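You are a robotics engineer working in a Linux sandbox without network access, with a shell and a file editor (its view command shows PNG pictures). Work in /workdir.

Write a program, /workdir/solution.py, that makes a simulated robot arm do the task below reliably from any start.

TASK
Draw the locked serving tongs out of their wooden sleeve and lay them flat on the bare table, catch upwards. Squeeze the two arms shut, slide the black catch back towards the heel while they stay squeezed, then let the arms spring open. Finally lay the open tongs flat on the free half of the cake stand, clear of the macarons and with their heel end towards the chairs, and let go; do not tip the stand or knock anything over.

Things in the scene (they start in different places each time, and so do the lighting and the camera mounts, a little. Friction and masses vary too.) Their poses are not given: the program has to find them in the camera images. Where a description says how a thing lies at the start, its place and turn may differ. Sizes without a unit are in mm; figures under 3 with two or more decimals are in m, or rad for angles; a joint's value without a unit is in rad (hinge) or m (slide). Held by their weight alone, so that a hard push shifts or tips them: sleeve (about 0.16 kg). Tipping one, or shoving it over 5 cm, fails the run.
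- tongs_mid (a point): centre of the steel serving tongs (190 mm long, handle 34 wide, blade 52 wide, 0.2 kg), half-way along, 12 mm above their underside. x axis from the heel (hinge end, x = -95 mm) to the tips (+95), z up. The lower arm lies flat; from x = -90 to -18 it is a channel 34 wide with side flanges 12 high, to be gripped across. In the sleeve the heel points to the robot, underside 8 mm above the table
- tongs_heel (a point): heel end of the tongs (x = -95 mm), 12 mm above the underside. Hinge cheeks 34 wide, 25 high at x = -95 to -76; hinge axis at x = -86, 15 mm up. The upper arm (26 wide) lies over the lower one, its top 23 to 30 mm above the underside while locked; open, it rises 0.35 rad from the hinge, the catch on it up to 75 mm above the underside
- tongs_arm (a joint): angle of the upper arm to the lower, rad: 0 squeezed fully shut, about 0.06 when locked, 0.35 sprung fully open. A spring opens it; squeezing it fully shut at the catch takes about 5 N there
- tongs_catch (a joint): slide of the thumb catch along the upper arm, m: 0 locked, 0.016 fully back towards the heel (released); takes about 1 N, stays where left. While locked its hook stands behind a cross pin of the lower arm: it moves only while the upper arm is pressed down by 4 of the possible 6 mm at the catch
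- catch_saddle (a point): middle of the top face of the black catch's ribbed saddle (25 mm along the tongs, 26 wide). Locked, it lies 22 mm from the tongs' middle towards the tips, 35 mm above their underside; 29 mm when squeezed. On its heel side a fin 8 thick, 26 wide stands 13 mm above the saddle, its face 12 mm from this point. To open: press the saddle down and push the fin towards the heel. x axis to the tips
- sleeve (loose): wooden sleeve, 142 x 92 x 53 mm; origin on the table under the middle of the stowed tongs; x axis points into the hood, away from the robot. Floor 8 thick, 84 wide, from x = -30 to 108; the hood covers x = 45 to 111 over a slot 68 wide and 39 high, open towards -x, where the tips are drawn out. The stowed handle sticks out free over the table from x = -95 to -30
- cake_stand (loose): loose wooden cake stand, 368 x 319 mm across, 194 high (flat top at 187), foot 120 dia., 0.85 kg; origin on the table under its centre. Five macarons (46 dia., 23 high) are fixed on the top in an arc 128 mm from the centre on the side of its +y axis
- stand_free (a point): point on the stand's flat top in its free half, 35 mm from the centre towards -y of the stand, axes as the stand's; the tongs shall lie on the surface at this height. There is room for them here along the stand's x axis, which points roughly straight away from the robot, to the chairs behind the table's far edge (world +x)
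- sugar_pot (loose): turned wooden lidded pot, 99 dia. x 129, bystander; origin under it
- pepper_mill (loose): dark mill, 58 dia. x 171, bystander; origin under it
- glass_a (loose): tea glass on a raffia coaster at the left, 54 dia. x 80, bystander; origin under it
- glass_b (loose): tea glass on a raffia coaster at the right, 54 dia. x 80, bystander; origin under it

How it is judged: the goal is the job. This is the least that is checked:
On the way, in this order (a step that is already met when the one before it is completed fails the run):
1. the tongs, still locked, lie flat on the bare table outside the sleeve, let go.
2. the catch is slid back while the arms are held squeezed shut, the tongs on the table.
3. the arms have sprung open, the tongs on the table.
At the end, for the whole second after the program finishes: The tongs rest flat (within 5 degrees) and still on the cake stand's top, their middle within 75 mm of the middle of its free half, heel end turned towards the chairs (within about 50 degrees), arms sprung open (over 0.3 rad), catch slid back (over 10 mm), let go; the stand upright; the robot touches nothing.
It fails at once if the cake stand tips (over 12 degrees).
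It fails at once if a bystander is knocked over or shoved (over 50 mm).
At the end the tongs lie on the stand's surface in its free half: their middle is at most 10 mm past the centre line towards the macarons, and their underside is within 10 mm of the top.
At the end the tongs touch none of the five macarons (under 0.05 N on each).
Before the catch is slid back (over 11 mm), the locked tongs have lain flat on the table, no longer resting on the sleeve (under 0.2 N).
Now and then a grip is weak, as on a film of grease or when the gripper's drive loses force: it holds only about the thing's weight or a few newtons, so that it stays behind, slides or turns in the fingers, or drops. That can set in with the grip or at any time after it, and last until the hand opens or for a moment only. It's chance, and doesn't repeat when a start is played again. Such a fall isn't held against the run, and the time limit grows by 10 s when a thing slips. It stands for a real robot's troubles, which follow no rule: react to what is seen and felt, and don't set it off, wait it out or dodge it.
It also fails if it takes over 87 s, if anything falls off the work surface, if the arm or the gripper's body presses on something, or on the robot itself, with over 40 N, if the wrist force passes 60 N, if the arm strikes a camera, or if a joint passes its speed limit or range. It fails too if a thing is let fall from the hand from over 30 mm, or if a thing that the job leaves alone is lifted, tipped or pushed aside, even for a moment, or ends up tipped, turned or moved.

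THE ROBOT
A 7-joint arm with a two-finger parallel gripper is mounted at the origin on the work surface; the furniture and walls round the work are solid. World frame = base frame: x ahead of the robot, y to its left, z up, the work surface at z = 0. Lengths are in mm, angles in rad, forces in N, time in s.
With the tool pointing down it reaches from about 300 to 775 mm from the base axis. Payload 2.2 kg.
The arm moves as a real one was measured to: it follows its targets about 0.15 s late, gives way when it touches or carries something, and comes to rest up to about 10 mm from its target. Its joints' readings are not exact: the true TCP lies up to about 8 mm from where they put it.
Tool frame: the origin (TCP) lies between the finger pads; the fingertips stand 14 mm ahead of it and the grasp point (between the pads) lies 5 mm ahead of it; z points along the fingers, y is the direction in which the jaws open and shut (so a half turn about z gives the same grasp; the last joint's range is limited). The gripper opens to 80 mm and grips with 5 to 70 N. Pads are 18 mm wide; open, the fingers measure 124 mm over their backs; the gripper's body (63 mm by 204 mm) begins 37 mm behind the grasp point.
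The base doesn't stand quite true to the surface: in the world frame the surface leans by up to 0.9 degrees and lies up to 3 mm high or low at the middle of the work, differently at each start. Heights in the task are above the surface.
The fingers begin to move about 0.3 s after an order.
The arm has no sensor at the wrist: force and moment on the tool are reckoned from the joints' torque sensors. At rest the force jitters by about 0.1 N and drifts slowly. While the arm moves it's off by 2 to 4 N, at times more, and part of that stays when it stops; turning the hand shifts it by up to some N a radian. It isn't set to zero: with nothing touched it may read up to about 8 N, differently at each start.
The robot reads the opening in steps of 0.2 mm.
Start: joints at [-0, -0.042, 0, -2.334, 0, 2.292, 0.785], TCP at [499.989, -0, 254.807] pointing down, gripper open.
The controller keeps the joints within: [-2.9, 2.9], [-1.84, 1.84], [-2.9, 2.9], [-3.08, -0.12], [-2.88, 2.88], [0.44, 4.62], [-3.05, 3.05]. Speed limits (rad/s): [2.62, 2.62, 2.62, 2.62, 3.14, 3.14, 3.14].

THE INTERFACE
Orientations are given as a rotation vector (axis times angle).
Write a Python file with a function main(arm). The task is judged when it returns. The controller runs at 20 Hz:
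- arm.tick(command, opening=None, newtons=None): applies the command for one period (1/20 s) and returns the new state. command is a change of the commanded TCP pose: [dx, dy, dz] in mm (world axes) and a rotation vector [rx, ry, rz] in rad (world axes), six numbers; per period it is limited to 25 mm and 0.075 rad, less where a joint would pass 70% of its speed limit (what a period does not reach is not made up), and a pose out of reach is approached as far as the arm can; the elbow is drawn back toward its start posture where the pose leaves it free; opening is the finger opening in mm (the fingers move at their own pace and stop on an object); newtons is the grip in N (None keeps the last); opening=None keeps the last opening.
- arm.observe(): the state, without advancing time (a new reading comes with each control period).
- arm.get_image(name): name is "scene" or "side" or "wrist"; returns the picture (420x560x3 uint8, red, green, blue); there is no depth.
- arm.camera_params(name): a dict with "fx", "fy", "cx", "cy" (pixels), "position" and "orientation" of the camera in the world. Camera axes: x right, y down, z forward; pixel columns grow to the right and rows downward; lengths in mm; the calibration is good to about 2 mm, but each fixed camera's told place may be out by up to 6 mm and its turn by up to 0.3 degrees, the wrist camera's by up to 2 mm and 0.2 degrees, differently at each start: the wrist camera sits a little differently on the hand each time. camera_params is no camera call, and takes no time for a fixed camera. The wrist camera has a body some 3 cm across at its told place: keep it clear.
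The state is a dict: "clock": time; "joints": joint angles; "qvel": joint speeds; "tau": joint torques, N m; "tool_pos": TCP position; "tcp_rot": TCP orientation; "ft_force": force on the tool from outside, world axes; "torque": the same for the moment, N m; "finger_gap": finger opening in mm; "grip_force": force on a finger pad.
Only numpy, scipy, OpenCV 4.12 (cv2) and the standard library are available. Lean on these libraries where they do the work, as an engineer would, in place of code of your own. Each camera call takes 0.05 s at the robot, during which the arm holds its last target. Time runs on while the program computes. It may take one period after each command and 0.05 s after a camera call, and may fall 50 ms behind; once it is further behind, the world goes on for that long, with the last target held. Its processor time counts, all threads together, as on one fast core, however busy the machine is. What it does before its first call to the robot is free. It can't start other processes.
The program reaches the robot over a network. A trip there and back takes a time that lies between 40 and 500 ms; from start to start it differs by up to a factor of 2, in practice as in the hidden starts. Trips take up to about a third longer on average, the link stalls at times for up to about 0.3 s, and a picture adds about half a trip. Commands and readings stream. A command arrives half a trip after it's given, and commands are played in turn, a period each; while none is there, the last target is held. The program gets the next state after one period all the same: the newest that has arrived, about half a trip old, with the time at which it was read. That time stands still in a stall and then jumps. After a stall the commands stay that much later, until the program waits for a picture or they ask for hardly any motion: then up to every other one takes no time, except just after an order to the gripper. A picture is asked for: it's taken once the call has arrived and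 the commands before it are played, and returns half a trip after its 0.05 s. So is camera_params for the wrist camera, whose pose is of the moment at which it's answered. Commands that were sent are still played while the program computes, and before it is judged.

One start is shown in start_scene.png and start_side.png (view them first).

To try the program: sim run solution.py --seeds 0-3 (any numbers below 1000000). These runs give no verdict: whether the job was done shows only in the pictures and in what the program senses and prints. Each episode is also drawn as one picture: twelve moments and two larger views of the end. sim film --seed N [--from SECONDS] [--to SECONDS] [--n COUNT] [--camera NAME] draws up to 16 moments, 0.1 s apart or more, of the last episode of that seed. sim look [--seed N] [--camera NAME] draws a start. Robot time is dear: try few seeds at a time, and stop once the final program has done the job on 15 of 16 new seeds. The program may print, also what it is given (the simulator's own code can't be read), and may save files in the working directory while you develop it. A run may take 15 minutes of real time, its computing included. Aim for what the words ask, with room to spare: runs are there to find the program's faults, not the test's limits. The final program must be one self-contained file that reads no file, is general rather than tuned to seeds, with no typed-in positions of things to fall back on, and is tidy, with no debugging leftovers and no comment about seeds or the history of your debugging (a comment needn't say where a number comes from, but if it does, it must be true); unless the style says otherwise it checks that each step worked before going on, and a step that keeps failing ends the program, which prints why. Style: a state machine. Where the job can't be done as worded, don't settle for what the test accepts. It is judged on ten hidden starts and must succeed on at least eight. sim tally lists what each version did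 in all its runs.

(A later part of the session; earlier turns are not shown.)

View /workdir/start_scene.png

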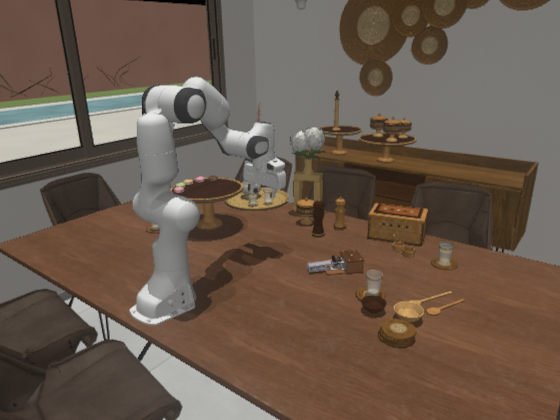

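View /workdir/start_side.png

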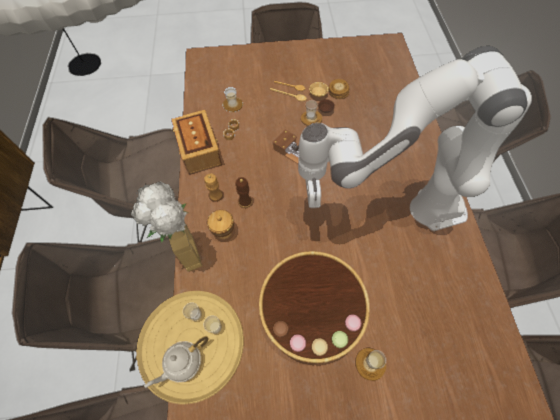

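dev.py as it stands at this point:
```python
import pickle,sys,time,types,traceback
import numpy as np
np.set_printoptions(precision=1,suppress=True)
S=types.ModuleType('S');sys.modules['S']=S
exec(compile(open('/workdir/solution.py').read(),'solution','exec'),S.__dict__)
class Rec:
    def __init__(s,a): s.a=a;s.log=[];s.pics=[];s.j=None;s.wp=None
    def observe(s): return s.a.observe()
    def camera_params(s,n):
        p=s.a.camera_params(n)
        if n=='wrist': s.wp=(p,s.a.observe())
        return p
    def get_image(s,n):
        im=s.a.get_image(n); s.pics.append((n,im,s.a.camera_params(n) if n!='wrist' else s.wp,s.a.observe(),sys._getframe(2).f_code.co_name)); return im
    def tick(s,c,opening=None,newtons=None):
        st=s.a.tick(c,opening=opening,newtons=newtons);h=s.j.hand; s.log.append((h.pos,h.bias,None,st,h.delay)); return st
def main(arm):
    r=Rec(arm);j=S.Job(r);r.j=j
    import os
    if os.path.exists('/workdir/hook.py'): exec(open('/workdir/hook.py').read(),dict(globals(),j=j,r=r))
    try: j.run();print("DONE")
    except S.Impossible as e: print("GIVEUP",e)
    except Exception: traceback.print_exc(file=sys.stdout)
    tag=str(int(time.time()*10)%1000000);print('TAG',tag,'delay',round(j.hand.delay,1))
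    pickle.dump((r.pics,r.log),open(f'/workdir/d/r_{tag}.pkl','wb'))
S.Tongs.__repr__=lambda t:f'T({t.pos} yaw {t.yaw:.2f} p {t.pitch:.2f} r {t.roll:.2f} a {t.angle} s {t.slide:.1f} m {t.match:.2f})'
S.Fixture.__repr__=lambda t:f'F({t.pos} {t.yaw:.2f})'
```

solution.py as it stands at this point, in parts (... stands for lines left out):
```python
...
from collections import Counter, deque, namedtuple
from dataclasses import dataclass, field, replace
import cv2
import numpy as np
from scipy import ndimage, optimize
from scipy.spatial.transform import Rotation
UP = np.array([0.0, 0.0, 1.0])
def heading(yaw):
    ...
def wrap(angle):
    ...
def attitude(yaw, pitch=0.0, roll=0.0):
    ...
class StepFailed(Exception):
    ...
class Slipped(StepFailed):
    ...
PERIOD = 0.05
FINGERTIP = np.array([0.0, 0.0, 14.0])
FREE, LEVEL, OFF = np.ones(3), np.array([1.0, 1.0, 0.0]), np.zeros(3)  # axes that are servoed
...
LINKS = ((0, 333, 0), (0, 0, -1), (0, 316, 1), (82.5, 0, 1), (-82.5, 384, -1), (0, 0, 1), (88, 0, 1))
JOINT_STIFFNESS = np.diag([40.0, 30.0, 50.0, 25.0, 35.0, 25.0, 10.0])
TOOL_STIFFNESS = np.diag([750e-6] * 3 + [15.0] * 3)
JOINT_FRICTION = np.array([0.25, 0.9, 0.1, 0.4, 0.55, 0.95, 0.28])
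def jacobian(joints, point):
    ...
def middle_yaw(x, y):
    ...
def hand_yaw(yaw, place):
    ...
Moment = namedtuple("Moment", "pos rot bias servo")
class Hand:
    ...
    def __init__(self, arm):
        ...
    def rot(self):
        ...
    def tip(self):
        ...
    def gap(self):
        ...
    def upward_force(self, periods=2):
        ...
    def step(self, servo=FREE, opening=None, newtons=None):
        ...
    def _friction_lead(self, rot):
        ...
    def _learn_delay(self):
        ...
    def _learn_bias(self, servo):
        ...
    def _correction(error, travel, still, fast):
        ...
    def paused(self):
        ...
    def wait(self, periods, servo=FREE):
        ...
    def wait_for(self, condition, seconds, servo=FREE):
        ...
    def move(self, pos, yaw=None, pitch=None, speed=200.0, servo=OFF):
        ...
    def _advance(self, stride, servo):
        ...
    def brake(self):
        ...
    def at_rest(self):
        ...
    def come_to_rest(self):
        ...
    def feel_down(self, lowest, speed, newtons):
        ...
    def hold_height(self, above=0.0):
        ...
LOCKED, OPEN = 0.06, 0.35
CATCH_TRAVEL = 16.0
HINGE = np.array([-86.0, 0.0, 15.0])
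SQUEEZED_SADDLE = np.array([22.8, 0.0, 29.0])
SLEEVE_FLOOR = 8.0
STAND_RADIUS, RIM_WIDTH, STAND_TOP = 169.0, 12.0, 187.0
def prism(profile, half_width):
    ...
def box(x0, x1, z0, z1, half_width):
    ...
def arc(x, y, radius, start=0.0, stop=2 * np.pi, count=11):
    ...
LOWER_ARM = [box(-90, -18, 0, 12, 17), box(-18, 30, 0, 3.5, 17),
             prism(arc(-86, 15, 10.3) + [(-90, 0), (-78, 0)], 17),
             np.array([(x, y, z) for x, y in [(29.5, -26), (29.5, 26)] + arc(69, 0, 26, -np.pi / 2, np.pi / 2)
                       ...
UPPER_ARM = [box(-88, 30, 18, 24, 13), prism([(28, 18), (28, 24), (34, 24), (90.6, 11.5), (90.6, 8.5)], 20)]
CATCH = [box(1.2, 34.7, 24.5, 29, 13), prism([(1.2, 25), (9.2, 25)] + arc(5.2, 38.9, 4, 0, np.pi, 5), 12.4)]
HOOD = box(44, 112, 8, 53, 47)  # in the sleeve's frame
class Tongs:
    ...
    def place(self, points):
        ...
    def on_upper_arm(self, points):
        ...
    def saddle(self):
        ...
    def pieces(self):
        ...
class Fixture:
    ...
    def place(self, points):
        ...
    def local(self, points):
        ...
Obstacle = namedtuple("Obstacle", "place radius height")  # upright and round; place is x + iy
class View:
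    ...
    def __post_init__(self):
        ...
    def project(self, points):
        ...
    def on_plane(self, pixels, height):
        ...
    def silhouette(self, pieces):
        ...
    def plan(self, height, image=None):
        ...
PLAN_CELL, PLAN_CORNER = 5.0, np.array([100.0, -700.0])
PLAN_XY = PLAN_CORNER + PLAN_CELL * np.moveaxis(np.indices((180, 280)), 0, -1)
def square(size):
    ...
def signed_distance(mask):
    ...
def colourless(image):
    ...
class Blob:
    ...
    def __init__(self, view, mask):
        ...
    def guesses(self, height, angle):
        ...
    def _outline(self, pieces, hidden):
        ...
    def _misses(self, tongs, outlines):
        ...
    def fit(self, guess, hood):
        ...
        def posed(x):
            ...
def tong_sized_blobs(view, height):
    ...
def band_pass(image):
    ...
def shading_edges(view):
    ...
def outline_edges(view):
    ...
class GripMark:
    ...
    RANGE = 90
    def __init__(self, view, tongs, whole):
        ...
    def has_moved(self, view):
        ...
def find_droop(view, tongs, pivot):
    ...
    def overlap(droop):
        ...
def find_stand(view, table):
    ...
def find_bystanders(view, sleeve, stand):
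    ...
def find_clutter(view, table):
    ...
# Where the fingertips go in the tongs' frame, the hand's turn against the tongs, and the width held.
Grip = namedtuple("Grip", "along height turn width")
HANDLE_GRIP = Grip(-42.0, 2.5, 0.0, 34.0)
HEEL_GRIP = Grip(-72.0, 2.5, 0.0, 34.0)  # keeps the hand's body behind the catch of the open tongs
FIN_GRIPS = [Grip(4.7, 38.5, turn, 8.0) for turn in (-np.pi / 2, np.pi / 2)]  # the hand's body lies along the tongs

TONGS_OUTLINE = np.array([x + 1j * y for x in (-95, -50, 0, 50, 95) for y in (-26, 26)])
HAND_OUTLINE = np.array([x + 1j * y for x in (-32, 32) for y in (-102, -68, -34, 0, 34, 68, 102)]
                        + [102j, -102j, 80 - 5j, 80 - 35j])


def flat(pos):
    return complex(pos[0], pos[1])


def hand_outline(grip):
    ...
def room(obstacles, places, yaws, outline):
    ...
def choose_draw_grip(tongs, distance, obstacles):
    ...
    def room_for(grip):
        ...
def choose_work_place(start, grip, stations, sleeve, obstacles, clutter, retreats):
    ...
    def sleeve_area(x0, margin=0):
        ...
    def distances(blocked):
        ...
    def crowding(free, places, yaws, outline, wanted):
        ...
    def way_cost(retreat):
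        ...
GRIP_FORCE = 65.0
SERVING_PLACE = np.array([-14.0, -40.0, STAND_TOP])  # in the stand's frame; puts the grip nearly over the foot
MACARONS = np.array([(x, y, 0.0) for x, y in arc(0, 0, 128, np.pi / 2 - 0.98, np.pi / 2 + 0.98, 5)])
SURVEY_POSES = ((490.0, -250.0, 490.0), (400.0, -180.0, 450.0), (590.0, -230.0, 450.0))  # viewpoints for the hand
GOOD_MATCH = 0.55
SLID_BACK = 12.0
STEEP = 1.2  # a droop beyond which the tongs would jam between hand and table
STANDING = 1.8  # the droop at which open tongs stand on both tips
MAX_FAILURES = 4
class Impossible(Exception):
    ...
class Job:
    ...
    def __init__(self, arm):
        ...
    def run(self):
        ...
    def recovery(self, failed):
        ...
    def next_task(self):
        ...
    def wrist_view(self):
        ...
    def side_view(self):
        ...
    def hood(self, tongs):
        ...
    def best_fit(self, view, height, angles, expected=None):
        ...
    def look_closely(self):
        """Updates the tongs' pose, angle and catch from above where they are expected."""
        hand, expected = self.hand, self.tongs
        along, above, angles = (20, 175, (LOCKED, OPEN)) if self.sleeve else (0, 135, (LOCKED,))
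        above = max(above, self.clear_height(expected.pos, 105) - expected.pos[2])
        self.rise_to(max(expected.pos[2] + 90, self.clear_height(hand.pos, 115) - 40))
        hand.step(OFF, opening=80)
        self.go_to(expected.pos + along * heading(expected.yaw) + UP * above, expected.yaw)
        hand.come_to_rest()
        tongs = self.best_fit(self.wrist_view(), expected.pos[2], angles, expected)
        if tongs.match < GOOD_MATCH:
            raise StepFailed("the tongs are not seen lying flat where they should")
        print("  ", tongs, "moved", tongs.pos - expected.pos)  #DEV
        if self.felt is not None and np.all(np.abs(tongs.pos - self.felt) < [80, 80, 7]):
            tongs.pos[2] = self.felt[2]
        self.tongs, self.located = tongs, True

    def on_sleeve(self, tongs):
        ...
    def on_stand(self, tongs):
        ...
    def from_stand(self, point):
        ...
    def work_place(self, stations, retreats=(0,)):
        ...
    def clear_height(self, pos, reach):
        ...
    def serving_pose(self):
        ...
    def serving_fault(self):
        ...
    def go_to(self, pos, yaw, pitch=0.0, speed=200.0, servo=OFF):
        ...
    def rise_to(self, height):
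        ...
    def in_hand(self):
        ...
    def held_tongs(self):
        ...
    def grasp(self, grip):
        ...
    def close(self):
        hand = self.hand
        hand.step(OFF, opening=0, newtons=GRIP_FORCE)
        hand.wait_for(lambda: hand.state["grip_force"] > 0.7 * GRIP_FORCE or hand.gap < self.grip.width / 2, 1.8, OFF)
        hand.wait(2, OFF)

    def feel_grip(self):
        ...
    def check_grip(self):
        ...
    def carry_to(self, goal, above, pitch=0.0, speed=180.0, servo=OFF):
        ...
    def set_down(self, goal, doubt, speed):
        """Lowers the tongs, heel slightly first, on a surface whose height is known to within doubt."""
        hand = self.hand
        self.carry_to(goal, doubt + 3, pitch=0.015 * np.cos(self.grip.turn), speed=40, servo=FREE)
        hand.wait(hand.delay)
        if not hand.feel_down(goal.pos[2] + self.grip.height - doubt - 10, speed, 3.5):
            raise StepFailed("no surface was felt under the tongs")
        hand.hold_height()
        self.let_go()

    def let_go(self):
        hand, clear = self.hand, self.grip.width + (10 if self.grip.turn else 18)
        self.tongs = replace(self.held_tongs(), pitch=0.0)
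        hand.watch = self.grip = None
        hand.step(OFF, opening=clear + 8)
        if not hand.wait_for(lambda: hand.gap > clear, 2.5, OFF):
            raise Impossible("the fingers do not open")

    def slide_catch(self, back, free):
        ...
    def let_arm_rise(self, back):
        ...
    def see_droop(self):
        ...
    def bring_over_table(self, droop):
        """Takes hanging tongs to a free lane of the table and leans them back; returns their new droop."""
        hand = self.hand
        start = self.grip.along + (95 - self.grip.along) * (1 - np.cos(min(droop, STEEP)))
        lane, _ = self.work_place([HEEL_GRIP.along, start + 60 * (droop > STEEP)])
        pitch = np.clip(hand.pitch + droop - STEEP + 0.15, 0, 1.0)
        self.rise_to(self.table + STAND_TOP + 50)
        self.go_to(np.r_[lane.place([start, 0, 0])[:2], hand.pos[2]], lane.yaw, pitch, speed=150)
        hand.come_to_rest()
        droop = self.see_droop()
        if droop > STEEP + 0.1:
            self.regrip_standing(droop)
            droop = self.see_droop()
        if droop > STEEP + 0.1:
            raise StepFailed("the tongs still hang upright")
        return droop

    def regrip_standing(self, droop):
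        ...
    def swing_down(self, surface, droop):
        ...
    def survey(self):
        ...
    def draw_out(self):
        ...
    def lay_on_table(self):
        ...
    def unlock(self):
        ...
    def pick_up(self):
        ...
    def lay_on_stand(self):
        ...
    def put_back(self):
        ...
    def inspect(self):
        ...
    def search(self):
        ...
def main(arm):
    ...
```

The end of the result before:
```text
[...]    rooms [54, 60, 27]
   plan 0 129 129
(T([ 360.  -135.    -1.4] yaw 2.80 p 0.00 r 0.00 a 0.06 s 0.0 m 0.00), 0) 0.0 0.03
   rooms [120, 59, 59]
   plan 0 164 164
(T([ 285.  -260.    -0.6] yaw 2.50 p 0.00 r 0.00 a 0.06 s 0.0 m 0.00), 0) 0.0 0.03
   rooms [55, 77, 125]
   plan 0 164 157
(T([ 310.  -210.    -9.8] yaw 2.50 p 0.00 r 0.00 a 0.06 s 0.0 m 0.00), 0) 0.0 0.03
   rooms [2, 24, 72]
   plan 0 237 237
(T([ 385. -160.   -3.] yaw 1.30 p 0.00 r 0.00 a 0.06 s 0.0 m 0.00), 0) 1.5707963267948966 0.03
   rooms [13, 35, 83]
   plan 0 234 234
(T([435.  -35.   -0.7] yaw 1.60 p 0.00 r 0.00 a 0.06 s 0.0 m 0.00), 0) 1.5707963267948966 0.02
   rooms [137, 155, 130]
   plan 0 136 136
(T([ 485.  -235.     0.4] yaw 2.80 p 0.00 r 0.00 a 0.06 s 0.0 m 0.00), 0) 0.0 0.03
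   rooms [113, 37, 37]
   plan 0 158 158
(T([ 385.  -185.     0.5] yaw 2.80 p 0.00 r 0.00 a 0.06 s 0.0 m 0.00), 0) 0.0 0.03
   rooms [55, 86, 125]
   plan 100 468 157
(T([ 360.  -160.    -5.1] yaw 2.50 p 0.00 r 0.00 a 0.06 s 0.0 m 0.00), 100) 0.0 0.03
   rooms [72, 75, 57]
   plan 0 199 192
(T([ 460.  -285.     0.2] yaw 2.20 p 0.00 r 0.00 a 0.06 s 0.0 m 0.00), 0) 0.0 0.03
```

```bash
cd /workdir; python3 - <<'E'
s=open('solution.py').read()
def rep(a,b):
    global s
    assert s.count(a)==1,(s.count(a),a)
    s=s.replace(a,b)
rep('''HAND_OUTLINE = np.array([x + 1j * y for x in (-32, 32) for y in (-102, -68, -34, 0, 34, 68, 102)]
                        + [102j, -102j, 80 - 5j, 80 - 35j])
''','''HAND_OUTLINE = np.array([x + 1j * y for x in (-32, 32) for y in (-102, -68, -34, 34, 68, 102)]
                        + [102j, -102j, 46, -46]  # the body's ends and the flange
                        + [complex(*point) for point in arc(65, -20, 17, -np.pi / 2, np.pi / 2, 5)])  # the camera
''')
rep('''        hand.step(OFF, opening=clear + 8)
''','''        hand.step(OFF, opening=opening)
''')
rep('''        hand, clear = self.hand, self.grip.width + (10 if self.grip.turn else 18)
''','''        hand = self.hand
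        clear, opening = self.grip.width + 18, 34 if self.grip.turn else 80
''')
rep('''        hand.come_to_rest()
        tongs = self.best_fit(self.wrist_view(), expected''','''        hand.come_to_rest()
        hand.wait_for(lambda: hand.gap > 75, 0.8, OFF)
        tongs = self.best_fit(self.wrist_view(), expected''')
open('solution.py','w').write(s)
E
for s in 106 229 223 203; do sim run dev.py --seeds $s-$s > d/o$s.txt & done; wait; cat d/o106.txt d/o229.txt d/o223.txt d/o203.txt
```

```text
seed 106: ran (59.44 s, 0.21 s of it while the program computed)
  peaks (forces smoothed over 0.04 s; joint_speed as a share of its limit): {'wrist_N': 19.18, 'joint_speed': 0.53}
  printed:
      0.2 s  survey
       F([675. 115.   0.] -0.11) T([ 641.8 -250.9    7.1] yaw 6.08 p 0.00 r 0.00 a 0.06 s 0.4 m 0.97)
       by 50 [[620.0, -130.0]] [97.8] 0.98
       by 29 [] [] 0.47
       by 28 [[395.0, -505.0], [800.0, -535.0]] [86.5 66.8] 0.86
       T([ 642.8 -243.1    6.6] yaw 6.10 p 0.00 r 0.00 a 0.06 s 1.1 m 0.96) moved [ 1.   7.7 -0.5]
      6.7 s  draw_out
       rooms [-37, 19, -17]
       grasped [ 2.1 -0.8  0.3] 7.471 64.50431812932948
       mark 0.75 [3 1]
     16.9 s  lay_on_table
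       plan 50 577 322
       goal T([ 285.  -310.    -1.4] yaw 0.70 p 0.00 r 0.00 a 0.06 s 0.0 m 0.00)
       mark 0.73 [4 2]
       T([ 288.4 -310.5   -4.6] yaw 0.72 p 0.00 r 0.00 a 0.06 s 0.9 m 0.93) moved [3.7 0.6 2.9]
     27.2 s  unlock
       T([ 287.5 -320.3   -3.9] yaw 0.70 p 0.00 r 0.00 a 0.35 s 16.6 m 0.89) moved [ 2.4 -7.7  0.2]
     38.5 s  pick_up
       grasped [ 0.4 -0.5  0.2] 33.499 64.23141890553552
       mark 0.98 [ 1 -4]
     45.5 s  lay_on_stand
       mark 0.98 [ 1 -3]
       mark 0.94 [ 2 -5]
       T([657.5  72.9 191.4] yaw 3.06 p 0.00 r 0.00 a 0.35 s 14.7 m 0.81) moved [ 0.4 -4.6 -1.8]
    DONE
    TAG 244846 delay 12.1
seed 106 drawn, picture: /workdir/pics/film_47_106.png
1 run
seed 229: ran (58.73 s, 0.21 s of it while the program computed)
  peaks (forces smoothed over 0.04 s; joint_speed as a share of its limit): {'wrist_N': 14.11, 'joint_speed': 0.57}
  printed:
      0.1 s  survey
       F([600. 135.   0.] 0.01) T([ 681.4 -122.7    6.2] yaw 5.91 p 0.00 r 0.00 a 0.06 s 0.3 m 0.93)
       by 50 [] [] 0.45
       by 29 [[660.0, -225.0]] [82.1] 0.82
       by 28 [[445.0, -480.0], [800.0, -535.0]] [92.4 67.8] 0.92
       T([ 684.7 -115.1    5.6] yaw 5.93 p 0.00 r 0.00 a 0.06 s 0.5 m 0.98) moved [ 3.3  7.6 -0.6]
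      5.7 s  draw_out
       rooms [-65, -1, -4]
       grasped [ 2.2 -0.3 -0.3] 7.471 64.68534260060551
       mark 0.8 [ 1 -1]
     17.0 s  lay_on_table
       plan 0 18758 477
       goal T([ 260.  -360.    -2.4] yaw 2.20 p 0.00 r 0.00 a 0.06 s 0.0 m 0.00)
       mark 0.77 [1 0]
       T([ 256.6 -367.2   -0.5] yaw 2.20 p 0.00 r 0.00 a 0.06 s 1.3 m 0.94) moved [-3.3 -7.6  1.8]
     28.4 s  unlock
       T([ 264.9 -377.3   -0.3] yaw 2.21 p 0.00 r 0.00 a 0.35 s 17.0 m 0.92) moved [ 3.1 -7.7  0. ]
     38.8 s  pick_up
       grasped [ 0.8 -0.8 -0.1] 33.499 64.72299239845597
       mark 0.95 [ 0 -5]
     45.2 s  lay_on_stand
       mark 0.96 [ 0 -4]
       mark 0.95 [ 1 -5]
       T([586.8  94.  188.5] yaw -3.12 p 0.00 r 0.00 a 0.35 s 16.2 m 0.94) moved [-0.3 -0.9 -1.6]
    DONE
    TAG 244852 delay 10.1
seed 229 drawn, picture: /workdir/pics/film_46_229.png
1 run
seed 223: ran (70.96 s, 0.3 s of it while the program computed)
  peaks (forces smoothed over 0.04 s; joint_speed as a share of its limit): {'wrist_N': 15.21, 'joint_speed': 0.43}
  printed:
      0.2 s  survey
       F([575. 330.   0.] 0.25) T([ 475.2 -359.8    7.6] yaw 6.17 p 0.00 r 0.00 a 0.06 s 0.1 m 0.96)
       by 50 [] [] 0.45
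       by 29 [] [] 0.48
       by 28 [[415.0, -495.0], [800.0, -535.0]] [93.  62.7] 0.93
       T([ 474.5 -348.4    5.9] yaw 6.19 p 0.00 r 0.00 a 0.06 s 0.6 m 0.92) moved [-0.8 11.4 -1.7]
      6.4 s  draw_out
       rooms [10, 31, 66]
       grasped [ 2.  -0.6 -1.2] 7.471 64.72012115042048
       mark 0.51 [-2  0]
     17.9 s  lay_on_table
       plan 0 233 233
       goal T([410.  -35.   -2.1] yaw 1.60 p 0.00 r 0.00 a 0.06 s 0.0 m 0.00)
       mark 0.5 [-2  0]
       T([411.5 -33.1  -3.2] yaw 1.61 p 0.00 r 0.00 a 0.06 s 0.6 m 0.96) moved [0.7 1.7 1.5]
     28.6 s  unlock
       T([419.1 -40.7  -1.9] yaw 1.59 p 0.00 r 0.00 a 0.35 s 15.3 m 0.93) moved [ 8.  -4.   1.9]
     39.5 s  pick_up
       grasped [ 0.8 -0.2  0.1] 33.74 64.35402221909953
             pick_up failed: the grip's force is only 32 N
     44.9 s  put_back
     47.9 s  inspect
       T([425.8 -41.1  -1.5] yaw 1.59 p 0.00 r 0.00 a 0.35 s 15.0 m 0.92) moved [ 4.1 -0.2  0.1]
     50.9 s  pick_up
       grasped [ 1.  -0.3  0.1] 33.74 64.37176291502965
       mark 0.94 [ 1 -5]
     57.5 s  lay_on_stand
       mark 0.94 [ 1 -4]
       mark 0.86 [ 1 -5]
       T([571.4 284.2 186.4] yaw -2.86 p 0.00 r 0.00 a 0.35 s 15.0 m 0.74) moved [ 0.6 -3.4 -2.8]
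    DONE
    TAG 244974 delay 13.3
seed 223 drawn, picture: /workdir/pics/film_49_223.png
1 run
seed 203: ran (62.29 s, 0.21 s of it while the program computed)
  peaks (forces smoothed over 0.04 s; joint_speed as a share of its limit): {'wrist_N': 17.11, 'joint_speed': 0.45}
  printed:
      0.1 s  survey
       F([585. 275.   0.] 0.09) T([ 636.1 -248.5    8.3] yaw 0.18 p 0.00 r 0.00 a 0.06 s 0.2 m 0.95)
       by 50 [[750.0, -45.0]] [92.8] 0.93
       by 29 [[620.0, -100.0]] [74.5] 0.74
       by 28 [[485.0, -575.0], [795.0, 0.0], [805.0, -545.0]] [91.2 81.3 66.6] 0.91
       T([ 635.5 -240.4   10.5] yaw 0.20 p 0.00 r 0.00 a 0.06 s 0.5 m 0.93) moved [-0.5  8.1  2.2]
      6.5 s  draw_out
       rooms [20, 74, 38]
       grasped [ 2.1 -0.5  1.2] 7.712 57.21475643854589
       mark 0.79 [0 0]
     18.5 s  lay_on_table
       plan 0 155 155
       goal T([ 410.  -185.     2.5] yaw 2.80 p 0.00 r 0.00 a 0.06 s 0.0 m 0.00)
       mark 0.78 [0 0]
       T([ 411.1 -190.7    0.6] yaw 2.80 p 0.00 r 0.00 a 0.06 s 0.9 m 0.93) moved [ 1.5 -6.2  0.6]
     31.0 s  unlock
       T([ 424.7 -195.6   -0.6] yaw 2.82 p 0.00 r 0.00 a 0.35 s 17.1 m 0.89) moved [ 7.3 -6.2 -0.2]
     41.7 s  pick_up
       grasped [ 0.4 -0.   0.4] 33.499 64.83869594278744
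       mark 0.98 [ 0 -4]
     48.3 s  lay_on_stand
       mark 0.98 [ 0 -3]
       mark 0.95 [ 0 -4]
       T([576.3 233.6 186.2] yaw -3.06 p 0.00 r 0.00 a 0.35 s 16.1 m 0.82) moved [ 1.7 -0.4 -2.5]
    DONE
    TAG 244867 delay 11.5
seed 203 drawn, picture: /workdir/pics/film_48_203.png
1 run
```

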